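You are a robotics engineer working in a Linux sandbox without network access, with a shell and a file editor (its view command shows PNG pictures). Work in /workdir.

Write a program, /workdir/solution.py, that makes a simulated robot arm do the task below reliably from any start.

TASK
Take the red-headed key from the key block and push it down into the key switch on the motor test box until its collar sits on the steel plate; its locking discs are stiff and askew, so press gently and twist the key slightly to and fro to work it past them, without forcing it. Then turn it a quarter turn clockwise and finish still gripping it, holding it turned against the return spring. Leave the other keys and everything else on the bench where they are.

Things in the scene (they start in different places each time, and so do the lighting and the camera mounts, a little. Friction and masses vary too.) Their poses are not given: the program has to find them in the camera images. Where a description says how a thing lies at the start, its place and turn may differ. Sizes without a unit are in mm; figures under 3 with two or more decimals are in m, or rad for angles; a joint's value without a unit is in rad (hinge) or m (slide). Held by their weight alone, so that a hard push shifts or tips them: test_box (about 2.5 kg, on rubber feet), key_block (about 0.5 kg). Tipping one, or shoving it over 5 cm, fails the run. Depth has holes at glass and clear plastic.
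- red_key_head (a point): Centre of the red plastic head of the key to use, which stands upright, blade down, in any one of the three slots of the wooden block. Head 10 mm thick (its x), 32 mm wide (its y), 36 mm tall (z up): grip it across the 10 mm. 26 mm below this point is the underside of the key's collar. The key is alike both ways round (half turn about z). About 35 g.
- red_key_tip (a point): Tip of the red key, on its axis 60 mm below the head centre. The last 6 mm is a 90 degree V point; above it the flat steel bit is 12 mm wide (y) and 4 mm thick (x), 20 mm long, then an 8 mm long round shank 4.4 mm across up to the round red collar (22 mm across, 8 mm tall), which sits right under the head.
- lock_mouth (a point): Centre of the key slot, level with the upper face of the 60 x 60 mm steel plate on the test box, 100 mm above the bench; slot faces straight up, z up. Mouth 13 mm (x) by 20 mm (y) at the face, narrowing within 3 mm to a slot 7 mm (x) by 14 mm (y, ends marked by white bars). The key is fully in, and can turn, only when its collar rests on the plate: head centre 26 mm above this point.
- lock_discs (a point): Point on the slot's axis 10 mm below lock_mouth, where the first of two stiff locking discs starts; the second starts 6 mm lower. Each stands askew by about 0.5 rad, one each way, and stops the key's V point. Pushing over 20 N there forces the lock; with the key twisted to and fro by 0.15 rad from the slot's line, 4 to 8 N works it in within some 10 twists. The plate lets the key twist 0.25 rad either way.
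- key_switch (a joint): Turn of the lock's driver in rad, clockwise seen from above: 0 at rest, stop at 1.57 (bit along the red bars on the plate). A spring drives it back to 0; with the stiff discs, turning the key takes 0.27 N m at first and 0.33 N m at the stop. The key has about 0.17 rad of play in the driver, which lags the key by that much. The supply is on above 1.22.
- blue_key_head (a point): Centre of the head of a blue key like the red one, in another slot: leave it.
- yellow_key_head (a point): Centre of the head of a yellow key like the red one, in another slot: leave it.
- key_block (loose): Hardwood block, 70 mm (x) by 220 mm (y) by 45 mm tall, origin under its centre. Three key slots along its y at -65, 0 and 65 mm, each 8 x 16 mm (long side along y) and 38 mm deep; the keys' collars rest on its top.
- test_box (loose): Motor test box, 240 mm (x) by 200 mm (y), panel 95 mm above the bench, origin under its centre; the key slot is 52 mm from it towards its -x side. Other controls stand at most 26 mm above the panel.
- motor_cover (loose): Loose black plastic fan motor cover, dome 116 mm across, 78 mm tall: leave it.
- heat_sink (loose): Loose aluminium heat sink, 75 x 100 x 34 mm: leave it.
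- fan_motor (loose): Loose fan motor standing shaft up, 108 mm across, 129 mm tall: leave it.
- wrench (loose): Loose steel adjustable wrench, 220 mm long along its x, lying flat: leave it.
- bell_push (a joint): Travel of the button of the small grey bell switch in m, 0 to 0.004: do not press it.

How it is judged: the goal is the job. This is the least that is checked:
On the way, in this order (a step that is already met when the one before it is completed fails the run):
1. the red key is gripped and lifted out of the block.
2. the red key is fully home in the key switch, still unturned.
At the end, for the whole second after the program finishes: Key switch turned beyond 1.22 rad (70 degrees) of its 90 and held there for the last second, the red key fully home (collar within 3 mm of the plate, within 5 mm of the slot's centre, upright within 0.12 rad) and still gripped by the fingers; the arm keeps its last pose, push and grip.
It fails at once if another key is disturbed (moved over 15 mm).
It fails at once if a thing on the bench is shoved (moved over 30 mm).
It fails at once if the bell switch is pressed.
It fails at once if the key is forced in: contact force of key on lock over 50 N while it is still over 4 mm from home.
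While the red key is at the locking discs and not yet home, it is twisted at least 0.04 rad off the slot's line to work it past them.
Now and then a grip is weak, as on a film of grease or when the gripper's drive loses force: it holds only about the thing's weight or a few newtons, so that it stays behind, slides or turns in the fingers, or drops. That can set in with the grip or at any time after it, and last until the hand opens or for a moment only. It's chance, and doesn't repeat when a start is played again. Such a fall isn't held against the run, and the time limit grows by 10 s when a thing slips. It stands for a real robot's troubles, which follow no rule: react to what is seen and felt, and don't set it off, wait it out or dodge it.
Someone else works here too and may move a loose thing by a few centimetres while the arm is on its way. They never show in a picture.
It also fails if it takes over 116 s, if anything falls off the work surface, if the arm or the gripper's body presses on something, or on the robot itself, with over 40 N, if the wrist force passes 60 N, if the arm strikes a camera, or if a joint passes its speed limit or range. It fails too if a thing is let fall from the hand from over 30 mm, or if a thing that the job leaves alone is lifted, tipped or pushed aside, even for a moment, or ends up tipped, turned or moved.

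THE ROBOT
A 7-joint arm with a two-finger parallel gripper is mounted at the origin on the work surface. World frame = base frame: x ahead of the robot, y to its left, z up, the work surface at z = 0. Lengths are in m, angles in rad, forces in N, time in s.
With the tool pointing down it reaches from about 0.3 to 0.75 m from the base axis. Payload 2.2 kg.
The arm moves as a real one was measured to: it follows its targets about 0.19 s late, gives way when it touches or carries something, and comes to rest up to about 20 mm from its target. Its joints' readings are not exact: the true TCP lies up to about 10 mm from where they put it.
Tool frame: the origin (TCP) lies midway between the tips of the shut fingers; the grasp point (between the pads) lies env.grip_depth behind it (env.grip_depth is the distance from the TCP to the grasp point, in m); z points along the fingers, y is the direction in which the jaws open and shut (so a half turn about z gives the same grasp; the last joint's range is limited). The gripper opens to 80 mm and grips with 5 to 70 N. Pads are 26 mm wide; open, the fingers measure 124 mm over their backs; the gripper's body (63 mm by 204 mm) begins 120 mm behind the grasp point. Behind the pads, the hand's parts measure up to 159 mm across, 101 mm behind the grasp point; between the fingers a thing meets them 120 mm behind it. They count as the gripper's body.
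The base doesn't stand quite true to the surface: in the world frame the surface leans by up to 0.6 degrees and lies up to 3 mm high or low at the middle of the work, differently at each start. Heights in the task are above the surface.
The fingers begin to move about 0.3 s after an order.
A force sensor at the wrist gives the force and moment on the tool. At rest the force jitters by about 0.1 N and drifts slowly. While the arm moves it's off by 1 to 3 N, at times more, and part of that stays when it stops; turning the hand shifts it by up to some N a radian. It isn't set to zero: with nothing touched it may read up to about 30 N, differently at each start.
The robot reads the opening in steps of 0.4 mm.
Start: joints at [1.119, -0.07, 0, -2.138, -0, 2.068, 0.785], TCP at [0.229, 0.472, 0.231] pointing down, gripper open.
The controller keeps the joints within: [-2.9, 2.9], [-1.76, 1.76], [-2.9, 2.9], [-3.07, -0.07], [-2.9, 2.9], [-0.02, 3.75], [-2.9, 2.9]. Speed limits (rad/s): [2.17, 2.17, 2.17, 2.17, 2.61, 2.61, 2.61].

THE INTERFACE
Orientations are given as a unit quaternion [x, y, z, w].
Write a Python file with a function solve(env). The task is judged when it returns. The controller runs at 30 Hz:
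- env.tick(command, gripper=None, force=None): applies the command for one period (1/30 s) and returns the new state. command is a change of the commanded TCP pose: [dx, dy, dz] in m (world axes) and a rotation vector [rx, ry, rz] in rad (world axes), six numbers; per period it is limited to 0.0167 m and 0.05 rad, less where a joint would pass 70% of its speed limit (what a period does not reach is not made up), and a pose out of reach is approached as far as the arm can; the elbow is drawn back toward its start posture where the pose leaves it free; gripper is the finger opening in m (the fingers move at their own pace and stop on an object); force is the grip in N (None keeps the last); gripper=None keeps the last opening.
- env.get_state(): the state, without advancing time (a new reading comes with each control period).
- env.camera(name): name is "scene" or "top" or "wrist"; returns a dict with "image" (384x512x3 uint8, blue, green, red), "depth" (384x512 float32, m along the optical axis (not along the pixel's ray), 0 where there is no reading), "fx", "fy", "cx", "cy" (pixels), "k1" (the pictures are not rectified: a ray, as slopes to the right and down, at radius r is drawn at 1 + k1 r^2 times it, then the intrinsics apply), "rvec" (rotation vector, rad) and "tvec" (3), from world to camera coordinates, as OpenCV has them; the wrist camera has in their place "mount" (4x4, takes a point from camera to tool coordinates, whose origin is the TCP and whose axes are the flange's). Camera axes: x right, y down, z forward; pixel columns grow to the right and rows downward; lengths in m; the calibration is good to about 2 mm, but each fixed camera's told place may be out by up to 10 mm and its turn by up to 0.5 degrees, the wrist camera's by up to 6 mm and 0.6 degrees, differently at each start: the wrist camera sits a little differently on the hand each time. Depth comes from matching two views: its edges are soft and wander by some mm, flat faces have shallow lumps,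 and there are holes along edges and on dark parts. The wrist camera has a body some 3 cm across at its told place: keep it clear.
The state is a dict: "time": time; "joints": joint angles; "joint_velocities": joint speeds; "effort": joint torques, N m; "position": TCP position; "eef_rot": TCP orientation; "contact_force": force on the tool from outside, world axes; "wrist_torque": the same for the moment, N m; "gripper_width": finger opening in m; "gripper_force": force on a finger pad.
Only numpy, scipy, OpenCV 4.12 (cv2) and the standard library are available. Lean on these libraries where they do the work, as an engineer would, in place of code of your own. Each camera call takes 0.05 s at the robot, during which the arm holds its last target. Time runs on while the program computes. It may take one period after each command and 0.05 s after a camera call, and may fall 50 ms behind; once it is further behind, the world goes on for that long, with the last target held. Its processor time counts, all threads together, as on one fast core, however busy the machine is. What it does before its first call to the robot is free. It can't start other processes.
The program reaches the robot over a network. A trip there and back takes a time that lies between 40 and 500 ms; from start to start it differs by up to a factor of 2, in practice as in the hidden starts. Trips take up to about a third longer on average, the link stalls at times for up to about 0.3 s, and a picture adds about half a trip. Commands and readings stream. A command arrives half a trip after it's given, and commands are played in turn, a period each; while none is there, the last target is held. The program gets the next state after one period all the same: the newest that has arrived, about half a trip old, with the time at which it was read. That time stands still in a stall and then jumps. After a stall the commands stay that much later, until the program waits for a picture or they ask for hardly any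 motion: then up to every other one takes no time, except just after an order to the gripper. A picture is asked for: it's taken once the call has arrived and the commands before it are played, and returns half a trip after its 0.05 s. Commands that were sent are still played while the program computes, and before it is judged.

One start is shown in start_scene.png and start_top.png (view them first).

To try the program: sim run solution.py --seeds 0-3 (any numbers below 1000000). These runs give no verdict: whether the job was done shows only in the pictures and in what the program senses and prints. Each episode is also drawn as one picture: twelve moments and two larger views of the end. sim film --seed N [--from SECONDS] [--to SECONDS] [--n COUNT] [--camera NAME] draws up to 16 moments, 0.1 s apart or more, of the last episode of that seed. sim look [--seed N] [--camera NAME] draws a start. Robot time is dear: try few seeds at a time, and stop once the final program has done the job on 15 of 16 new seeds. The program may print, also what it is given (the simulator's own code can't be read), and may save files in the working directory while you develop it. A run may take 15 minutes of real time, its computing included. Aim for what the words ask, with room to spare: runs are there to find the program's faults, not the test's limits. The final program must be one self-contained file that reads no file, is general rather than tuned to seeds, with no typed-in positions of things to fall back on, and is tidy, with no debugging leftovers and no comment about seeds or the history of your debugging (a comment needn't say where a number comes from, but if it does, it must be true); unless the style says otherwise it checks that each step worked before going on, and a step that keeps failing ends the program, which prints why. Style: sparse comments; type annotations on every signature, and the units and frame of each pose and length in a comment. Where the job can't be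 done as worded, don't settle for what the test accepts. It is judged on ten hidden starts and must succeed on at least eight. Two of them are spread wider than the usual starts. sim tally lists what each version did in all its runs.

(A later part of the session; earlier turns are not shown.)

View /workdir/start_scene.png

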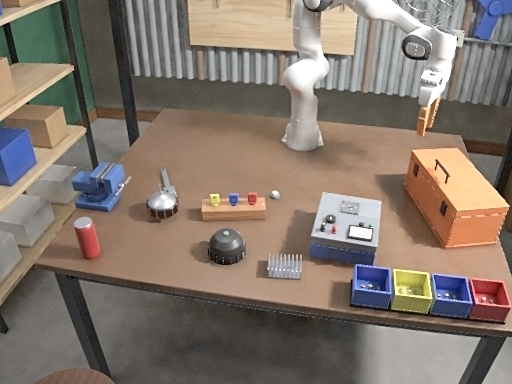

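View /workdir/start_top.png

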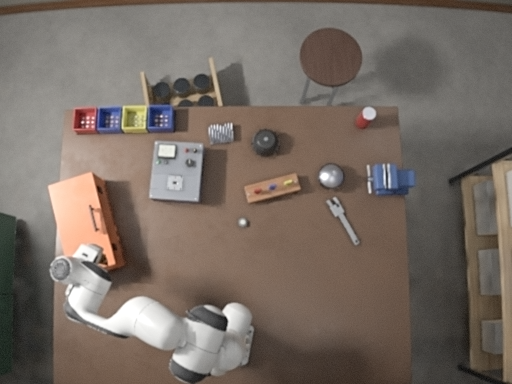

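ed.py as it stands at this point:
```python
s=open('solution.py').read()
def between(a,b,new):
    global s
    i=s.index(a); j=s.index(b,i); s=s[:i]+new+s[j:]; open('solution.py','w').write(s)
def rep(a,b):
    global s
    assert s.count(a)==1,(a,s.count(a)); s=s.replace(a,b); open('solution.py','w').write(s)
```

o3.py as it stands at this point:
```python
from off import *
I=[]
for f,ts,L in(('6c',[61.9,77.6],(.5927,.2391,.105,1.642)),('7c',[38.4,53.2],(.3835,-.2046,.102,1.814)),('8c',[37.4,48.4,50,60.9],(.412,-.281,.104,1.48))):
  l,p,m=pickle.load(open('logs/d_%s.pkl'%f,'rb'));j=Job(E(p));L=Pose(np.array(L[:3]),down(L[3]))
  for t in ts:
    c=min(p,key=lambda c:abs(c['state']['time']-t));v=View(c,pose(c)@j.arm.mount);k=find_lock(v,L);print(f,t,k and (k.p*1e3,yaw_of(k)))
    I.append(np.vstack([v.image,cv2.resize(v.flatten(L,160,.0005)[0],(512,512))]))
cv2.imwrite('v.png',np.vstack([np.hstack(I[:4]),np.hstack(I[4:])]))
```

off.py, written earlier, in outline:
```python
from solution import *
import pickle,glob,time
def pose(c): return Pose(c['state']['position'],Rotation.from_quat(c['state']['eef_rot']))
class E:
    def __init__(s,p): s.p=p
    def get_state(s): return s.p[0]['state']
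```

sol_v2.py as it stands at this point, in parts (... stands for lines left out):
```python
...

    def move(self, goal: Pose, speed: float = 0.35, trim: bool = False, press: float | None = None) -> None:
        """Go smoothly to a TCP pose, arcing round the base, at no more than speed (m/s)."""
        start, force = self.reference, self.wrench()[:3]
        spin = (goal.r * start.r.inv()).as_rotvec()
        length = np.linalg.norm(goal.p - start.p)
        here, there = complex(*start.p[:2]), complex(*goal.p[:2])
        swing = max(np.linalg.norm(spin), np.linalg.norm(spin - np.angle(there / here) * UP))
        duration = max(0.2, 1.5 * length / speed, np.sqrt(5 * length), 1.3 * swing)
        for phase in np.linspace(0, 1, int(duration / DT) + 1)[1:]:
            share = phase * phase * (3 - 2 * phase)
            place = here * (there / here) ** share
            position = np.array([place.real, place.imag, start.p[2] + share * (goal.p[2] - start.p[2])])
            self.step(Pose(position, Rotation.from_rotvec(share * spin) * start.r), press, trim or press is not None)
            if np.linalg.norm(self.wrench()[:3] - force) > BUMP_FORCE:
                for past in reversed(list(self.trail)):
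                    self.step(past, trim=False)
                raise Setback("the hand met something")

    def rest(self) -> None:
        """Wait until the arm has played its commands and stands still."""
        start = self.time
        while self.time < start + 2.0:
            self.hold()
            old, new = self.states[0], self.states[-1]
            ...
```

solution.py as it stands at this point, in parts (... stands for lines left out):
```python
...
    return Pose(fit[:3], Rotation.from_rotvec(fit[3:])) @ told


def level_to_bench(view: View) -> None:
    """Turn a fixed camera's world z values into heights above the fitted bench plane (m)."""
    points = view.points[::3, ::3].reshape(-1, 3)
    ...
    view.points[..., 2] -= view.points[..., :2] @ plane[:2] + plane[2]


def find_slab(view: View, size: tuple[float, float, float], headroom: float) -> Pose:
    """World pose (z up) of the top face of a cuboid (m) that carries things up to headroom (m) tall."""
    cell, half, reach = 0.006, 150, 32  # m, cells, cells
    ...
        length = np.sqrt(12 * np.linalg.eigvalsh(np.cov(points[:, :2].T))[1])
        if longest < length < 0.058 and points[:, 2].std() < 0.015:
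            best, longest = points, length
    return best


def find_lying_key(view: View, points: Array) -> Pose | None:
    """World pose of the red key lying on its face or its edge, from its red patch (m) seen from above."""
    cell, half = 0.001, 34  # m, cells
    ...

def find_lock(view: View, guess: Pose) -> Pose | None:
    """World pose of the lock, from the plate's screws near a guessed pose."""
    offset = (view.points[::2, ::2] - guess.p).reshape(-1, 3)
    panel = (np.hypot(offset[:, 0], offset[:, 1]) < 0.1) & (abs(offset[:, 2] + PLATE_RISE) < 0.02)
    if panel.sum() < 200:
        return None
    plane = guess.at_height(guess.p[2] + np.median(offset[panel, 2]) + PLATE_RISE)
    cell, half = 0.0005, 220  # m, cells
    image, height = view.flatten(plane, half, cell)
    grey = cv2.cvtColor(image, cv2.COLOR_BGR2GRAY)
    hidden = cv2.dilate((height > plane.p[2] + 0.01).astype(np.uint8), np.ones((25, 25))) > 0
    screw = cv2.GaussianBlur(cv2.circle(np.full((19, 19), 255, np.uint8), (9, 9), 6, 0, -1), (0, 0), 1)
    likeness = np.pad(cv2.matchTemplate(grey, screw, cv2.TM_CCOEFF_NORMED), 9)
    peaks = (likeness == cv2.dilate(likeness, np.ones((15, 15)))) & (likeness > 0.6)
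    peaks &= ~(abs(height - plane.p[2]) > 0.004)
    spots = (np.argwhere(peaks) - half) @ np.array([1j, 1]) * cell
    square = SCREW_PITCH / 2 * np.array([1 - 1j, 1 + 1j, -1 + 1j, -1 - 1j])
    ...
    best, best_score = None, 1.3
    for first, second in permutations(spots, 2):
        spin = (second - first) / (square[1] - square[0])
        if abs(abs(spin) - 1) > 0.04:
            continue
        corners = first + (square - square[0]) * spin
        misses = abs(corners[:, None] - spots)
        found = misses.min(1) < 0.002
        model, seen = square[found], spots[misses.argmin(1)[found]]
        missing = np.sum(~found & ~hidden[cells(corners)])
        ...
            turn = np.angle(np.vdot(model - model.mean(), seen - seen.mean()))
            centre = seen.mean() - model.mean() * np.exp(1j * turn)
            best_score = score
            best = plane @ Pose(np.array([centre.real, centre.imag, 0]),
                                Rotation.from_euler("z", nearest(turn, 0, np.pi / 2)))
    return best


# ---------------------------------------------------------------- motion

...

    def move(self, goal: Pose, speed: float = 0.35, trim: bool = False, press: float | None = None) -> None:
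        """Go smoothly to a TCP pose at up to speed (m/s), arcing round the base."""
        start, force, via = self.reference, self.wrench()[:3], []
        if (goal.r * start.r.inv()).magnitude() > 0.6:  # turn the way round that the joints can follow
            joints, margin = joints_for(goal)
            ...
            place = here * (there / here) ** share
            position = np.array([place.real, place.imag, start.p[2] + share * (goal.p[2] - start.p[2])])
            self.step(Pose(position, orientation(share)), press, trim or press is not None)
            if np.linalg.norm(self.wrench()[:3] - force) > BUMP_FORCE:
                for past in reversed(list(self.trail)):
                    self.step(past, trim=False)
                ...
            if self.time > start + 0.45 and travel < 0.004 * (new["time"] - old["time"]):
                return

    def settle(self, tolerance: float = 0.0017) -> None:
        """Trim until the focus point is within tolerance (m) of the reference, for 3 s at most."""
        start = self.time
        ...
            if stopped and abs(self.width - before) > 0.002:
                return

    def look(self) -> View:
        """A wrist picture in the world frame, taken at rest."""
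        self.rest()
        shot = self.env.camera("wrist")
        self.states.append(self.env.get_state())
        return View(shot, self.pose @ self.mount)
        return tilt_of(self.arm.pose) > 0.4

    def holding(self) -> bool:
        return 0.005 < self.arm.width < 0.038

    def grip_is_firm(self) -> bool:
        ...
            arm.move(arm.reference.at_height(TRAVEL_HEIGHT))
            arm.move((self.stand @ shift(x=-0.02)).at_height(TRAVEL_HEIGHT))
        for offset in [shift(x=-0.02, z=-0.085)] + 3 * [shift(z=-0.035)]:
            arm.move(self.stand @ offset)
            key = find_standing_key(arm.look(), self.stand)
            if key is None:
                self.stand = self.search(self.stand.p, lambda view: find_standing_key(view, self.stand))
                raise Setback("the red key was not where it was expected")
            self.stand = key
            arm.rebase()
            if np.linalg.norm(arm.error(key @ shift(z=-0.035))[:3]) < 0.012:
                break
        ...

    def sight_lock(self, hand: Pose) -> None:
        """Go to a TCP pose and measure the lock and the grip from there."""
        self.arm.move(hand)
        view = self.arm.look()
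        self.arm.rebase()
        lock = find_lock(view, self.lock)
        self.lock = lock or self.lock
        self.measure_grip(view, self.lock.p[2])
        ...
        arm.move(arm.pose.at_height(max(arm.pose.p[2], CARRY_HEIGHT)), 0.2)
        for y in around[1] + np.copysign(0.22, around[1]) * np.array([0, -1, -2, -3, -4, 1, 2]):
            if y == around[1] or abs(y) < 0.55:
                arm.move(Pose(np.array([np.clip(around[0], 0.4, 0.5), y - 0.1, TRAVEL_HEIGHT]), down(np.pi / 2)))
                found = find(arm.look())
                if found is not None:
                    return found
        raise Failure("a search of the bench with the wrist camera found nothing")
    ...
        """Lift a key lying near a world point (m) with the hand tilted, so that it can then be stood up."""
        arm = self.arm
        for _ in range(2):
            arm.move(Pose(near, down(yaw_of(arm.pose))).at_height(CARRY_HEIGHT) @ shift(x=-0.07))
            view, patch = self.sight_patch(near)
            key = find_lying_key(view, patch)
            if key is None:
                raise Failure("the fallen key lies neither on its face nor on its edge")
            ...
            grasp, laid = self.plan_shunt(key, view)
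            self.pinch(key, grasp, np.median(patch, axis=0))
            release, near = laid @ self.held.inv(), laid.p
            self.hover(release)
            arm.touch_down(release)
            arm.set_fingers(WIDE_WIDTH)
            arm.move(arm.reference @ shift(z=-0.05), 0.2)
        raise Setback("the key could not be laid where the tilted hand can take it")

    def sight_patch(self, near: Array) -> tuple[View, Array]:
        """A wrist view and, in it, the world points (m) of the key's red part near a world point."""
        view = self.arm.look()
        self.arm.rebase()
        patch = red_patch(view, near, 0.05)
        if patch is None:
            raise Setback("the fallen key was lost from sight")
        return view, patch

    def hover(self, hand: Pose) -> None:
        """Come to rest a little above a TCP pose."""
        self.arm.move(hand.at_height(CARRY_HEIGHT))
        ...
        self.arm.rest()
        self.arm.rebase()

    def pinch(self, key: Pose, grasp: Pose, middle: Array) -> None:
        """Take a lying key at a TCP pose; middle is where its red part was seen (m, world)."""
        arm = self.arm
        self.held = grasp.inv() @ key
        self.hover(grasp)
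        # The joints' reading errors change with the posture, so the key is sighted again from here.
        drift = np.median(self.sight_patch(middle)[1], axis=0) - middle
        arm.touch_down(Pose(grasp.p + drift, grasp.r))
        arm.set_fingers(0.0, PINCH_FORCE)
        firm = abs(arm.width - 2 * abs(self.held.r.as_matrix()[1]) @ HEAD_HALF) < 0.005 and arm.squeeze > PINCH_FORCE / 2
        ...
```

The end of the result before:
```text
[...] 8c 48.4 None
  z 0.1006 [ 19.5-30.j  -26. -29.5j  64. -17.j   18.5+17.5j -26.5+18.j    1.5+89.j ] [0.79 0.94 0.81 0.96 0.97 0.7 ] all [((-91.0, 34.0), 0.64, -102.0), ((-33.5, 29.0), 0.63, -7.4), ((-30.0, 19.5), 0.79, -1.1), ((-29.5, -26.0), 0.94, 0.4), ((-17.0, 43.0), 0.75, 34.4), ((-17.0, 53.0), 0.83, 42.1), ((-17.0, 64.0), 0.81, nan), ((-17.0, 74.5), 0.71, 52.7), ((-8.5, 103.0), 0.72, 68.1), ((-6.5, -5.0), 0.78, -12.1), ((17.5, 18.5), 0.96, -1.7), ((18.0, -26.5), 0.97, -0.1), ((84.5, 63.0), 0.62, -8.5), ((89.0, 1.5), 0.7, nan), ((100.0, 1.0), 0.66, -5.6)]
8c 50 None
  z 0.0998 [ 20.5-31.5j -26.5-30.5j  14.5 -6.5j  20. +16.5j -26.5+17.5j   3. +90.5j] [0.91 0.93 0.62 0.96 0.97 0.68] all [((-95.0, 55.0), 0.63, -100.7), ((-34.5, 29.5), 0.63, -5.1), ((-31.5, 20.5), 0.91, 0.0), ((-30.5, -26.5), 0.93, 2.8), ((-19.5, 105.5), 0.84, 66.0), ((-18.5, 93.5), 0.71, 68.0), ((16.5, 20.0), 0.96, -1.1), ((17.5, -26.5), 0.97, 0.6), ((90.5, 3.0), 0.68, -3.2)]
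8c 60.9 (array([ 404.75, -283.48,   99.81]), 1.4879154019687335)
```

```bash
cd /workdir; python3 - <<'E'
from ed import *
between("def level_to_bench","def find_slab",'''def fit_plane(points: Array, noise: float) -> Array:
    """Coefficients of z = a x + b y + c (m) for the near-level plane that most points lie on, to noise (m)."""
    design = np.c_[points[:, :2], np.ones(len(points))]
    return least_squares(lambda c: design @ c - points[:, 2], [0, 0, np.median(points[:, 2])],
                         jac=lambda c: design.copy(), loss="cauchy", f_scale=noise).x


def level_to_bench(view: View) -> None:
    """Turn a fixed camera's world z values into heights above the bench (m)."""
    points = view.points[::3, ::3].reshape(-1, 3)
    plane = fit_plane(points[(np.hypot(points[:, 0], points[:, 1]) < REACH) & (abs(points[:, 2]) < 0.04)], 0.004)
    view.points[..., 2] -= view.points[..., :2] @ plane[:2] + plane[2]


''')
rep("""    plane = guess.at_height(guess.p[2] + np.median(offset[panel, 2]) + PLATE_RISE)
""","""    slope_x, slope_y, rise = fit_plane(offset[panel], 0.0008)
    plane = Pose(guess.p + (rise + PLATE_RISE) * UP, Rotation.from_rotvec([slope_y, -slope_x, 0]) * guess.r)
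""")
rep("offset = (view.points[::2, ::2] - guess.p)","offset = (view.points[::3, ::3] - guess.p)")
rep("(likeness > 0.6)","(likeness > 0.75)")
rep("plane.p[2]) > 0.004)","plane.p[2]) > 0.008)")
rep("abs(abs(spin) - 1) > 0.04","abs(abs(spin) - 1) > 0.06")
rep("misses.min(1) < 0.002","misses.min(1) < 0.0035")
between("            best = plane @ Pose(","    return best\n\n\n# ---",'''            best = Pose(plane.apply(np.array([centre.real, centre.imag, 0])),
                        down(yaw_of(guess) - nearest(turn, 0, np.pi / 2)))
''')
between("        start, force, via = ","            if np.linalg.norm(self.wrench()[:3] - force)",'''        start, force = self.reference, self.wrench()[:3]
        here, there = complex(*start.p[:2]), complex(*goal.p[:2])
        via, sweep = [], (goal.r * start.r.inv()).magnitude() + abs(np.angle(there / here))
        if sweep > 0.6:  # turn the way round that the joints can follow
            joints, margin = joints_for(goal)
            if margin > 0:
                path = np.linspace(self.states[-1]["joints"], joints, 8)
                via = [Rotation.from_matrix(link_frames(q)[-1][:3, :3]) for q in path[1:-1]]
                sweep = np.ptp(path, axis=0).max()
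        turns = Rotation.concatenate([start.r, *via, goal.r])
        orientation = Slerp(np.linspace(0, 1, len(turns)), turns)
        sweep = max(sweep, (len(turns) - 1) * (turns[1:] * turns[:-1].inv()).magnitude().max())
        length = np.linalg.norm(goal.p - start.p)
        duration = max(0.2, 1.5 * length / speed, np.sqrt(5 * length), 1.25 * sweep)
        for phase in np.linspace(0, 1, int(duration / DT) + 1)[1:]:
            share = phase * phase * (3 - 2 * phase)
            place = here * (there / here) ** share
            position = np.array([place.real, place.imag, start.p[2] + share * (goal.p[2] - start.p[2])])
            self.step(Pose(position, orientation(share)), press, trim or press is not None)
''')
rep("    def settle(",'''    def reach(self, goal: Pose) -> None:
        """Move to a TCP pose and come to rest, making up for any travel that the speed limits cut off."""
        for _ in range(2):
            self.move(goal)
            self.rest()
            self.rebase()
            if np.linalg.norm(self.error(goal) * [1, 1, 1, 0.2, 0.2, 0.2]) < 0.025:
                return

    def settle(''')
rep('''        """A wrist picture in the world frame, taken at rest."""
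        self.rest()
''','''        """A wrist picture in the world frame, taken at rest, here or at a TCP pose."""
        if hand is None:
            self.rest()
        else:
            self.reach(hand)
''')
rep("def look(self) ->","def look(self, hand: Pose | None = None) ->")
rep("""        self.arm.move(hand)
        view = self.arm.look()
        self.arm.rebase()
        lock =""","""        view = self.arm.look(hand)
        lock =""")
rep("""            arm.move(self.stand @ offset)
            key = find_standing_key(arm.look(), self.stand)""","""            key = find_standing_key(arm.look(self.stand @ offset), self.stand)""")
rep("""            self.stand = key
            arm.rebase()
""","""            self.stand = key
""")
between("                arm.move(Pose(np.array([np.clip(","                if found is not None",'''                vantage = np.array([np.clip(around[0], 0.4, 0.5), y - 0.1, TRAVEL_HEIGHT])
                found = find(arm.look(Pose(vantage, down(np.pi / 2))))
''')
rep("""            arm.move(Pose(near, down(yaw_of(arm.pose))).at_height(CARRY_HEIGHT) @ shift(x=-0.07))
            view, patch = self.sight_patch(near)
""","""            vantage = Pose(near, down(yaw_of(arm.pose))).at_height(CARRY_HEIGHT) @ shift(x=-0.07)
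            view, patch = self.sight_patch(vantage, near)
""")
between("    def sight_patch(","        patch = red_patch(view, near",'''    def sight_patch(self, hand: Pose, near: Array) -> tuple[View, Array]:
        """The view from a TCP pose and, in it, the world points (m) of the key's red part near a world point."""
        view = self.arm.look(hand)
''')
between("    def hover(","    def pinch(","")
rep("            self.hover(release)\n","            arm.reach(release.at_height(CARRY_HEIGHT))\n            arm.reach(release.at_height(release.p[2] + 0.04))\n")
rep("        self.hover(grasp)\n","        arm.reach(grasp.at_height(CARRY_HEIGHT))\n")
rep("""        drift = np.median(self.sight_patch(middle)[1], axis=0) - middle
""","""        _, patch = self.sight_patch(grasp.at_height(grasp.p[2] + 0.05), middle)
        drift = np.median(patch, axis=0) - middle
""")
rep("""        return 0.005 < self.arm.width < 0.038""","""        return 0.005 < self.arm.width < 0.038""")
E
python3 o3.py; sed -i '/^  for f in.45.:/,$d' off.py; OMP_NUM_THREADS=1 python3 - <<'E'
from off import *
for f in sorted(glob.glob('logs/r_*')):
    l,p,m=pickle.load(open(f,'rb'));j=Job(E(p));o=[];T=0
    for c in [c for c in p if c['name']=='wrist']:
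        if np.linalg.norm(pose(c).p[:2]-j.lock.p[:2])<.07:
            t=time.process_time();L=find_lock(View(c,pose(c)@j.arm.mount),j.lock);T=max(T,time.process_time()-t);o.append(None if L is None else (L.p*1e3).round().astype(int))
    print(f,round(T,3),*o[:8])
E
sed -n '/^class Arm/,$p' solution.py
```

```text
6c 61.9 (array([594.39, 246.99, 108.63]), 1.6524162899309691)
6c 77.6 (array([587.68, 246.26, 104.31]), 1.6628303200362171)
7c 38.4 None
7c 53.2 (array([ 381.27, -196.65,   97.08]), 1.8244162899309697)
8c 37.4 (array([ 403.23, -286.46,   99.3 ]), 1.4904162899309696)
8c 48.4 (array([ 405.13, -283.5 ,  100.06]), 1.490470821504697)
8c 50 (array([ 405.84, -282.57,   99.13]), 1.503494370711994)
8c 60.9 (array([ 405.01, -283.37,  100.02]), 1.500830320036217)
logs/r_017585.pkl 0.012 [ 477 -273  106]
logs/r_265572.pkl 0.019 [602 153 101] [601 154 102] [600 155 102] [600 153 102]
logs/r_289025.pkl 0.012 [593 239 105] [593 239 105] [592 240 105] [591 241 105] [590 241 105] [591 241 106]
logs/r_319650.pkl 0.014 [ 394 -357  101] [ 395 -357  101] [ 396 -356  100] [ 397 -357  100]
logs/r_405551.pkl 0.013 [ 480 -288  103] [ 481 -288  103] [ 462 -297  103] [ 462 -298  103] [ 463 -297  103] [ 464 -297  103]
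logs/r_706124.pkl 0.012 [532 145 105] [532 145 105] [533 145 105]
logs/r_734318.pkl 0.013 [533 172 103] [549 163 103] [548 164 103] [548 162 103]
logs/r_752049.pkl 0.014 [ 383 -205  102] [ 389 -208  103] [ 384 -203  102] [ 385 -202  102] [ 383 -203  101] [ 384 -203  101] [ 385 -202  102] [ 386 -203  102]
logs/r_806372.pkl 0.016 [512 112 103] [512 112 103] [512 113 103] [513 113 103] [513 112 103] [513 113 103] [513 112 103] [513 112 103]
logs/r_816920.pkl 0.015 [ 403 -292  104] [ 403 -286   99] [ 405 -284  100] [ 406 -283   99] [ 405 -283  100] [ 405 -284  100] [ 406 -282   99] [ 405 -284  100]
logs/r_882690.pkl 0.013 [571 332 104] [570 332 103] [569 333 103] [569 331 103]
logs/r_909134.pkl 0.014 [583 -70 104] [583 -69 104] [582 -69 104] [583 -69 104] [583 -69 104] [583 -69 104] [583 -69 104] [583 -69 104]
logs/r_919291.pkl 0.014 [ 606 -211  104] [ 607 -211  104] [ 608 -210  104] [ 608 -210  104]
logs/r_932566.pkl 0.015 [ 500 -249  104] [ 500 -248  104] [ 500 -248  104] [ 501 -247  104] [ 501 -248  104] [ 501 -248  104] [ 501 -248  104] [ 501 -248  104]
class Arm:
    """Streams a reference pose of the TCP to the arm and trims away its sag and friction."""

    def __init__(self, env: Any) -> None:
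        self.env = env
        self.states = deque([env.get_state()], maxlen=6)
        self.mount = calibrate_mount(env.camera("wrist"), self.width)
        self.trail = deque([self.pose], maxlen=20)  # recent references, which the arm trails behind
        self.focus = np.zeros(3)  # m, tool frame: the point whose position is trimmed
        self.zero = np.zeros(6)  # N and N m, world axes
        self.last_grip = self.pose.p  # m, world: where the fingers last felt something
        self.tare()

    @property
    def pose(self) -> Pose:
        return Pose(np.array(self.states[-1]["position"]), Rotation.from_quat(self.states[-1]["eef_rot"]))

    @property
    def reference(self) -> Pose:
        return self.trail[-1]

    @property
    def time(self) -> float:
        return self.states[-1]["time"]

    @property
    def width(self) -> float:
        return self.states[-1]["gripper_width"]

    @property
    def squeeze(self) -> float:
        return self.states[-1]["gripper_force"]

    def wrench(self, samples: int = 3) -> Array:
        """Force (N) and moment (N m) on the tool in world axes, since the last tare."""
        recent = list(self.states)[-samples:]
        return np.mean([np.r_[s["contact_force"], s["wrist_torque"]] for s in recent], axis=0) - self.zero

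    def tare(self) -> None:
        self.zero = self.zero + self.wrench(len(self.states))

    def error(self, goal: Pose) -> Array:
        """World offset (m) of the focus point and rotation vector (rad) from the tool to a goal."""
        pose = self.pose
        return np.r_[goal.apply(self.focus) - pose.apply(self.focus), (goal.r * pose.r.inv()).as_rotvec()]

    def rebase(self) -> None:
        """Count further moves from where the arm really stands."""
        self.trail.extend([self.pose] * self.trail.maxlen)

    def hold(self, opening: float | None = None, force: float = GRIP_FORCE) -> None:
        """One period without motion, with an optional order for the finger opening (m) and force (N)."""
        self.states.append(self.env.tick(np.zeros(6), opening, None if opening is None else force))
        self.trail.append(self.reference)

    def step(self, goal: Pose, press: float | None = None, trim: bool = True) -> None:
        """One period towards a TCP pose. With press (N), the height yields to keep that downward force."""
        command = np.r_[goal.p - self.reference.p, (goal.r * self.reference.r.inv()).as_rotvec()]
        self.trail.append(goal)
        if trim:
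            # An error that the delay can explain is no error.
            errors = np.array([self.error(past) for past in list(self.trail)[::4]])
            error = np.clip(0, errors.min(0), errors.max(0))
            error[3:] -= np.clip(error[3:], -0.012, 0.012)
            rate = 1.3 * np.clip(error, -0.02, 0.02)
            if press is not None:
                force = self.wrench()[:3]
                rate[:2] += 0.0015 * (force[:2] - np.clip(force[:2], -1, 1))
                rate[2] = 0.0018 * (force[2] - press)
                command[2] = 0.0
            command += rate * DT
        self.states.append(self.env.tick(command))
        if self.squeeze > 0.1 and self.width > 0.005:
            self.last_grip = self.states[-1]["position"]

    def move(self, goal: Pose, speed: float = 0.35, trim: bool = False, press: float | None = None) -> None:
        """Go smoothly to a TCP pose at up to speed (m/s), arcing round the base."""
        start, force = self.reference, self.wrench()[:3]
        here, there = complex(*start.p[:2]), complex(*goal.p[:2])
        via, sweep = [], (goal.r * start.r.inv()).magnitude() + abs(np.angle(there / here))
        if sweep > 0.6:  # turn the way round that the joints can follow
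            joints, margin = joints_for(goal)
            if margin > 0:
                path = np.linspace(self.states[-1]["joints"], joints, 8)
                via = [Rotation.from_matrix(link_frames(q)[-1][:3, :3]) for q in path[1:-1]]
                sweep = np.ptp(path, axis=0).max()
        turns = Rotation.concatenate([start.r, *via, goal.r])
        orientation = Slerp(np.linspace(0, 1, len(turns)), turns)
        sweep = max(sweep, (len(turns) - 1) * (turns[1:] * turns[:-1].inv()).magnitude().max())
        length = np.linalg.norm(goal.p - start.p)
        duration = max(0.2, 1.5 * length / speed, np.sqrt(5 * length), 1.25 * sweep)
        for phase in np.linspace(0, 1, int(duration / DT) + 1)[1:]:
            share = phase * phase * (3 - 2 * phase)
            place = here * (there / here) ** share
            position = np.array([place.real, place.imag, start.p[2] + share * (goal.p[2] - start.p[2])])
            self.step(Pose(position, orientation(share)), press, trim or press is not None)
            if np.linalg.norm(self.wrench()[:3] - force) > BUMP_FORCE:
                for past in reversed(list(self.trail)):
                    self.step(past, trim=False)
                raise Setback("the hand met something")

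    def touch_down(self, goal: Pose) -> None:
        """From rest a little above a TCP pose, come down to it and feel for the surface."""
        self.tare()
        self.move(goal.at_height(goal.p[2] + 0.018), 0.05, trim=True)
        self.settle(0.003)
        start = self.time
        while self.wrench(6)[2] < 1.5 and self.pose.p[2] > goal.p[2] - 0.012 and self.time < start + 5:
            self.step(self.reference, press=WORK_FORCE[0])
        self.rebase()

    def rest(self) -> None:
        """Wait until the arm has played its commands and stands still."""
        start = self.time
        while self.time < start + 2.0:
            self.hold()
            old, new = self.states[0], self.states[-1]
            travel = np.linalg.norm(new["position"] - old["position"])
            if self.time > start + 0.45 and travel < 0.004 * (new["time"] - old["time"]):
                return

    def reach(self, goal: Pose) -> None:
        """Move to a TCP pose and come to rest, making up for any travel that the speed limits cut off."""
        for _ in range(2):
            self.move(goal)
            self.rest()
            self.rebase()
            if np.linalg.norm(self.error(goal) * [1, 1, 1, 0.2, 0.2, 0.2]) < 0.025:
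                return

    def settle(self, tolerance: float = 0.0017) -> None:
        """Trim until the focus point is within tolerance (m) of the reference, for 3 s at most."""
        start = self.time
        while self.time < start + 3.0:
            self.step(self.reference)
            if self.time > start + 0.5 and abs(self.error(self.reference)[:3]).max() < tolerance:
                return

    def set_fingers(self, opening: float, force: float = GRIP_FORCE) -> None:
        """Order an opening (m) and force (N) and wait until the fingers have stopped."""
        start, before = self.time, self.width
        self.hold(opening, force)
        while self.time < start + 2.5 and abs(self.width - opening) > 0.001:
            self.hold()
            old = self.states[0]
            stopped = self.time > old["time"] + 0.1 and abs(self.width - old["gripper_width"]) < 0.0002
            if stopped and abs(self.width - before) > 0.002:
                return

    def look(self, hand: Pose | None = None) -> View:
        """A wrist picture in the world frame, taken at rest, here or at a TCP pose."""
        if hand is None:
            self.rest()
        else:
            self.reach(hand)
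        shot = self.env.camera("wrist")
        self.states.append(self.env.get_state())
        return View(shot, self.pose @ self.mount)


# ---------------------------------------------------------------- the job


class Job:
    """The steps of the task; each one is chosen from where the key is now and how it is held."""

    def __init__(self, env: Any) -> None:
        self.arm = Arm(env)
        shot = env.camera("top")
        view = View(shot, Pose(shot["tvec"], Rotation.from_rotvec(shot["rvec"])).inv())
        level_to_bench(view)
        self.scenery = view.points[::2, ::2].reshape(-1, 3)  # world points (m)
        self.stand = spot_key(view)  # world pose of the key in its block
        self.lock = spot_lock(view)  # world pose
        self.held = shift(z=-GRASP_SINK)  # the key's pose in the tool frame
        self.taken = False
        self.done = False

    def run(self) -> None:
        tries: Counter[str] = Counter()
        while not self.done:
            step = self.next_step()
            tries[step.__name__] += 1
            if tries[step.__name__] > TRIES:
                raise Failure(f"{step.__name__} did not get the job on in {TRIES} tries")
            try:
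                step()
            except Setback as why:
                print(f"{step.__name__}: {why}")

    def next_step(self) -> Callable[[], None]:
        if not self.taken:
            return self.take_key
        if not self.in_slot():
            return self.enter_lock if self.holding() else self.fetch_key
        askew = np.linalg.norm(self.held.p + GRASP_SINK * UP) > 0.005 or self.held.r.magnitude() > 0.08
        if not self.grip_is_firm() or self.tilted() or (self.at_home() and askew):
            return self.regrip
        return self.turn_key if self.at_home() else self.work_home

    def tip(self) -> Array:
        """The key's tip in the lock frame (m)."""
        return (self.lock.inv() @ self.arm.pose @ self.held).apply(KEY_TIP)

    def turned(self) -> float:
        """Clockwise turn of the key from the slot's line (rad)."""
        return yaw_of(self.lock.inv() @ self.arm.pose @ self.held)

    def in_slot(self) -> bool:
        x, y, depth = self.tip()
        return np.hypot(x, y) < 0.012 and depth > DISC_DEPTH - 0.002

    def at_home(self) -> bool:
        return self.tip()[2] > HOME_DEPTH - 0.0015

    def tilted(self) -> bool:
        return tilt_of(self.arm.pose) > 0.4

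    def holding(self) -> bool:
        return 0.005 < self.arm.width < 0.038

    def grip_is_firm(self) -> bool:
        return 0.005 < self.arm.width < 0.0115 and self.arm.squeeze > GRIP_FORCE / 2

    def hand_for(self, depth: float, turn: float = 0.0) -> Pose:
        """TCP pose that puts the key on the lock's axis, its tip at depth (m) below the mouth, turned (rad)."""
        return self.lock @ shift(z=depth - KEY_TIP[2], turn=turn) @ self.held.inv()

    def measure_grip(self, view: View, floor: float) -> None:
        """Update the key's pose in the fingers, ignoring what is at world z floor (m) or lower."""
        held = find_held_key(view, self.arm.pose, self.held, floor)
        if held is None or not self.holding():
            raise Setback("the key is not seen in the fingers")
        self.held, self.arm.focus = held, held.apply(KEY_TIP)

    def press(self, force: float, turn: float) -> None:
        """One period of pressing (N) along the lock's axis with the key turned (rad)."""
        self.arm.step(self.hand_for(self.tip()[2], turn), force)
        if not self.grip_is_firm():
            raise Setback("the grip has gone weak")

    def take_key(self) -> None:
        arm = self.arm
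        arm.focus = np.zeros(3)
        arm.hold(OPEN_WIDTH)
        if np.linalg.norm(arm.pose.p[:2] - self.stand.p[:2]) > 0.05:
            arm.move(arm.reference.at_height(TRAVEL_HEIGHT))
            arm.move((self.stand @ shift(x=-0.02)).at_height(TRAVEL_HEIGHT))
        for offset in [shift(x=-0.02, z=-0.085)] + 3 * [shift(z=-0.035)]:
            key = find_standing_key(arm.look(self.stand @ offset), self.stand)
            if key is None:
                self.stand = self.search(self.stand.p, lambda view: find_standing_key(view, self.stand))
                raise Setback("the red key was not where it was expected")
            self.stand = key
            if np.linalg.norm(arm.error(key @ shift(z=-0.035))[:3]) < 0.012:
                break
        grasp = self.stand @ shift(z=GRASP_SINK)
        arm.move(grasp, 0.05, trim=True)
        arm.settle()
        arm.set_fingers(0.0)
        # The grip is checked with the blade still in the block, where a loose key can be let go.
        if self.grip_is_firm():
            expected = (arm.pose.inv() @ self.stand).p
            arm.move(grasp @ shift(z=-0.022), 0.06)
            held = find_held_key(arm.look(), arm.pose, shift(z=-GRASP_SINK), self.stand.p[2] - COLLAR_DROP)
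            if held is not None and np.linalg.norm((held.p - expected)[::2]) < 0.005 and self.grip_is_firm():
                self.held, self.taken = held, True
                return
            if self.holding():
                arm.move(grasp @ shift(z=-0.004), 0.04)
        arm.set_fingers(OPEN_WIDTH)
        raise Setback("the grip did not hold the key")

    def sight_lock(self, hand: Pose) -> None:
        """Go to a TCP pose and measure the lock and the grip from there."""
        view = self.arm.look(hand)
        lock = find_lock(view, self.lock)
        self.lock = lock or self.lock
        self.measure_grip(view, self.lock.p[2])
        if lock is None:
            self.lock = self.search(self.lock.p, lambda wide: find_lock(wide, self.lock))
            raise Setback("the lock was not where it was expected")

    def enter_lock(self) -> None:
        arm = self.arm
        above = self.hand_for(-0.06)
        arm.rebase()
        arm.move(arm.pose.at_height(above.p[2]), 0.2)
        # With the camera above the tilted fingers, they hide the plate unless the hand stands well back.
        camera_side = above.r.apply([1, 0, 0])
        hidden = camera_side[2] > 0.25
        back = (0.1 if hidden else 0.02) * np.r_[camera_side[:2], 0] / np.hypot(*camera_side[:2])
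        self.sight_lock(Pose(above.p - back, above.r))
        if hidden:
            arm.move(self.hand_for(-0.04), 0.15, trim=True)
        else:
            for _ in range(3):
                self.sight_lock(self.hand_for(-0.025))
                if np.linalg.norm(self.tip() + 0.025 * UP) < 0.012:
                    break
        arm.tare()
        arm.move(self.hand_for(-0.012), 0.03, trim=True)
        start = arm.time
        while not (self.in_slot() and (arm.wrench()[2] > 2 or self.at_home())):
            if arm.time > start + 9 or not self.holding():
                raise Setback("the key did not reach the discs")
            x, y, depth = self.tip()
            miss = np.hypot(x / 2, y) if depth < 0.002 else 0.0
            arm.step(self.hand_for(depth), press=np.interp(miss, [0.002, 0.004], [WORK_FORCE[0], 1.5]))

    def work_home(self) -> None:
        self.arm.move(self.hand_for(self.tip()[2]), 0.03, press=SEAT_FORCE)
        stalls = 0
        for _ in range(12):
            before = self.tip()[2]
            force, twist = (np.interp(stalls, [0, 3], span) for span in (WORK_FORCE, TWIST))
            for phase in np.linspace(0, 2 * np.pi, TWIST_TICKS + 1)[1:]:
                self.press(force, twist * np.sin(phase))
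            if self.at_home():
                break
            stalls += int(self.tip()[2] < before + 0.0007)
        self.measure_grip(self.arm.look(), self.lock.p[2])
        if not self.at_home():
            raise Setback(f"the collar is still {1000 * (HOME_DEPTH - self.tip()[2]):.0f} mm above the plate")

    def turn_key(self) -> None:
        arm = self.arm
        first = min(self.turned(), 0.5)
        arm.move(self.hand_for(self.tip()[2], first), 0.03, press=SEAT_FORCE)
        zero, loads = arm.wrench(6)[5], []
        for turn in np.arange(first, FULL_TURN + 0.25, 0.5 * DT):
            self.press(SEAT_FORCE, min(turn, FULL_TURN))
            loads.append((self.turned() - first, arm.wrench()[5] - zero))
            if loads[-1][1] > JAM_TORQUE + TORQUE_DRIFT * abs(loads[-1][0]):
                raise Setback("the key jammed as it was turned")
        self.measure_grip(arm.look(), self.lock.p[2])
        if not (self.grip_is_firm() and self.at_home() and self.turned() > FULL_TURN - 0.15):
            raise Setback(f"the key is not held home and turned ({self.turned():.2f} rad)")
        # The sensor's zero shifts in step with the turn, so the load is the intercept of torque against angle.
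        angles, torques = np.array(loads).T
        steady = (angles > 0.55) & (angles < 1.2)
        load = np.polyfit(angles[steady], torques[steady], 1)[1]
        if load < SPRING_TORQUE:
            raise Failure(f"the key is home and turned, but the spring was not felt ({load:.2f} N m)")
        print(f"The key is home and held turned {self.turned():.2f} rad against about {load:.2f} N m.")
        self.done = True

    def regrip(self) -> None:
        """Leave the key standing in the lock and take a fresh, square hold of it."""
        arm = self.arm
        start = arm.time
        while arm.wrench()[2] > 2 and arm.time < start + 2:
            arm.step(arm.reference, press=0.0)
        key = self.lock @ shift(z=self.tip()[2] - KEY_TIP[2])
        arm.set_fingers(0.07 if self.tilted() else OPEN_WIDTH)
        if self.tilted():
            arm.rebase()
            arm.move(arm.pose.at_height(CARRY_HEIGHT), 0.15)
            arm.hold(OPEN_WIDTH)
            arm.move(key.at_height(CARRY_HEIGHT))
            arm.move(key @ shift(z=-0.04))
        self.grip_in_lock(key)

    def grip_in_lock(self, guess: Pose) -> None:
        """Grip the key that stands in the lock near a guessed world pose, from above it."""
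        arm = self.arm
        view = arm.look()
        key = find_standing_key(view, Pose(guess.p, self.lock.r) @ shift(turn=FULL_TURN / 2))
        arm.rebase()
        if key is None:
            arm.move(arm.pose.at_height(CARRY_HEIGHT), 0.15)
            raise Setback("the key is not standing in the lock")
        self.lock = find_lock(view, self.lock) or self.lock
        self.held, arm.focus = shift(z=-GRASP_SINK), np.zeros(3)
        arm.move(Pose(self.lock.p, key.r).at_height(key.p[2] - GRASP_SINK), 0.05, trim=True)
        arm.settle()
        arm.tare()
        arm.set_fingers(0.0)
        self.measure_grip(arm.look(), self.lock.p[2])

    def search(self, around: Array, find: Callable[[View], Pose | None]) -> Pose:
        """Look down on a world point (m), then along the bench from it, until find returns a pose."""
        arm = self.arm
        arm.rebase()
        arm.move(arm.pose.at_height(max(arm.pose.p[2], CARRY_HEIGHT)), 0.2)
        for y in around[1] + np.copysign(0.22, around[1]) * np.array([0, -1, -2, -3, -4, 1, 2]):
            if y == around[1] or abs(y) < 0.55:
                vantage = np.array([np.clip(around[0], 0.4, 0.5), y - 0.1, TRAVEL_HEIGHT])
                found = find(arm.look(Pose(vantage, down(np.pi / 2))))
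                if found is not None:
                    return found
        raise Failure("a search of the bench with the wrist camera found nothing")

    def locate_fallen(self, view: View) -> Pose | None:
        """World pose of the key standing in the lock or the block, or roughly that of the key lying down."""
        for place in (self.lock @ shift(z=-0.038), self.stand):
            key = find_standing_key(view, place)
            if key is not None and np.linalg.norm(key.p - place.p) < 0.05:
                return key
        patch = red_patch(view, self.arm.last_grip, 0.6)
        return None if patch is None else Pose(np.median(patch, axis=0), Rotation.from_euler("y", np.pi / 2))

    def fetch_key(self) -> None:
        """Get the key back after it has fallen."""
        arm = self.arm
        arm.focus = np.zeros(3)
        arm.hold(WIDE_WIDTH)
        key = self.search(arm.last_grip, self.locate_fallen)
        if tilt_of(key) > 1:
            self.pick_up(key.p)
        elif key.p[2] < self.lock.p[2]:
            self.stand, self.taken = key, False
        else:
            arm.move(Pose(key.p, self.lock.r) @ shift(z=-0.045))
            self.grip_in_lock(key)

    def pick_up(self, near: Array) -> None:
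        """Lift a key lying near a world point (m) with the hand tilted, so that it can then be stood up."""
        arm = self.arm
        for _ in range(2):
            vantage = Pose(near, down(yaw_of(arm.pose))).at_height(CARRY_HEIGHT) @ shift(x=-0.07)
            view, patch = self.sight_patch(vantage, near)
            key = find_lying_key(view, patch)
            if key is None:
                raise Failure("the fallen key lies neither on its face nor on its edge")
            grasp = self.tilted_grasp(key, view)
            if grasp is not None:
                self.pinch(key, grasp, np.median(patch, axis=0))
                stood = self.lock @ shift(z=-0.07)
                self.held = max(self.held, self.held @ shift(turn=np.pi), key=lambda h: joints_for(stood @ h.inv())[1])
                return
            grasp, laid = self.plan_shunt(key, view)
            self.pinch(key, grasp, np.median(patch, axis=0))
            release, near = laid @ self.held.inv(), laid.p
            arm.reach(release.at_height(CARRY_HEIGHT))
            arm.reach(release.at_height(release.p[2] + 0.04))
            arm.touch_down(release)
            arm.set_fingers(WIDE_WIDTH)
            arm.move(arm.reference @ shift(z=-0.05), 0.2)
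        raise Setback("the key could not be laid where the tilted hand can take it")

    def sight_patch(self, hand: Pose, near: Array) -> tuple[View, Array]:
        """The view from a TCP pose and, in it, the world points (m) of the key's red part near a world point."""
        view = self.arm.look(hand)
        patch = red_patch(view, near, 0.05)
        if patch is None:
            raise Setback("the fallen key was lost from sight")
        return view, patch

    def pinch(self, key: Pose, grasp: Pose, middle: Array) -> None:
        """Take a lying key at a TCP pose; middle is where its red part was seen (m, world)."""
        arm = self.arm
        self.held = grasp.inv() @ key
        arm.reach(grasp.at_height(CARRY_HEIGHT))
        # The joints' reading errors change with the posture, so the key is sighted again from here.
        _, patch = self.sight_patch(grasp.at_height(grasp.p[2] + 0.05), middle)
        drift = np.median(patch, axis=0) - middle
        arm.touch_down(Pose(grasp.p + drift, grasp.r))
        arm.set_fingers(0.0, PINCH_FORCE)
        firm = abs(arm.width - 2 * abs(self.held.r.as_matrix()[1]) @ HEAD_HALF) < 0.005 and arm.squeeze > PINCH_FORCE / 2
        if not firm:
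            arm.set_fingers(WIDE_WIDTH)
            raise Setback("no firm grip on the fallen key")
        arm.move(arm.reference.at_height(CARRY_HEIGHT), 0.2)

    def obstacles(self, key: Pose, view: View) -> Array:
        """World points (m) of what stands around a lying key, without the key and the robot."""
        far = self.scenery[np.linalg.norm(self.scenery[:, :2] - key.p[:2], axis=1) > 0.09]
        points = np.vstack([view.points[::3, ::3].reshape(-1, 3), far])
        points = points[(points[:, 2] > floor_under(key) + 0.009) & (points[:, 2] < CARRY_HEIGHT - 0.02)]
        x, _, z = key.inv().apply(points).T
        points = points[((abs(x) > 0.021) | (abs(z - 0.021) > 0.045)) & (np.hypot(x, z) < 0.45)]
        return points[KDTree(points).query(points, k=6)[0][:, -1] < 0.015]

    def tilted_grasp(self, key: Pose, view: View) -> Pose | None:
        """A TCP pose for a lying key that has room and lets the arm stand the key in the lock."""
        obstacles = self.obstacles(key, view)
        for lean, roll in product((0.85, 0.75, 0.95, 0.6), (0, np.pi)):  # rad between the fingers and the key
            grasp = lying_grasp(key, tilt_of(key) - lean, roll)
            if tilt_of(grasp) < 1.02 and hand_fits(grasp, obstacles):
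                stood = (self.lock @ shift(z=-0.045, turn=turn) @ key.inv() @ grasp for turn in (0, np.pi))
                if any(hand_fits(hand, np.empty((0, 3))) for hand in stood):
                    return grasp
        return None

    def plan_shunt(self, key: Pose, view: View) -> tuple[Pose, Pose]:
        """An upright TCP pose to take an awkwardly lying key, and a better pose for the key beside the plate."""
        obstacles = self.obstacles(key, view)
        grasps = (lying_grasp(key, 0, roll, back) for back, roll in product((0, 0.008, 0.016), (0, np.pi)))
        grasps = [grasp for grasp in grasps if hand_fits(grasp, obstacles)][:2]
        plans = []
        for grasp, bearing, side in product(grasps, np.arange(8) * np.pi / 4, (1, -1)):
            spot = self.lock.apply(np.array([side * 0.064, -0.015, PLATE_RISE - key.p[2] + floor_under(key)]))
            laid = Pose(spot, Rotation.from_euler("z", bearing) * key.r)
            release = laid @ key.inv() @ grasp
            rolls = [nearest(yaw_of(p) - heading(p.p), np.pi / 4, 2 * np.pi) for p in (self.arm.pose, grasp, release)]
            plans.append((abs(np.diff(rolls)).sum(), grasp, release, laid))
        for _, grasp, release, laid in sorted(plans, key=lambda plan: plan[0]):
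            if hand_fits(release, self.obstacles(laid, view)) and self.tilted_grasp(laid, view):
                return grasp, laid
        raise Failure("the key has fallen where the hand cannot get at it")


def solve(env: Any) -> None:
    try:
        Job(env).run()
    except Failure as why:
        print(f"Stopped: {why}")
```

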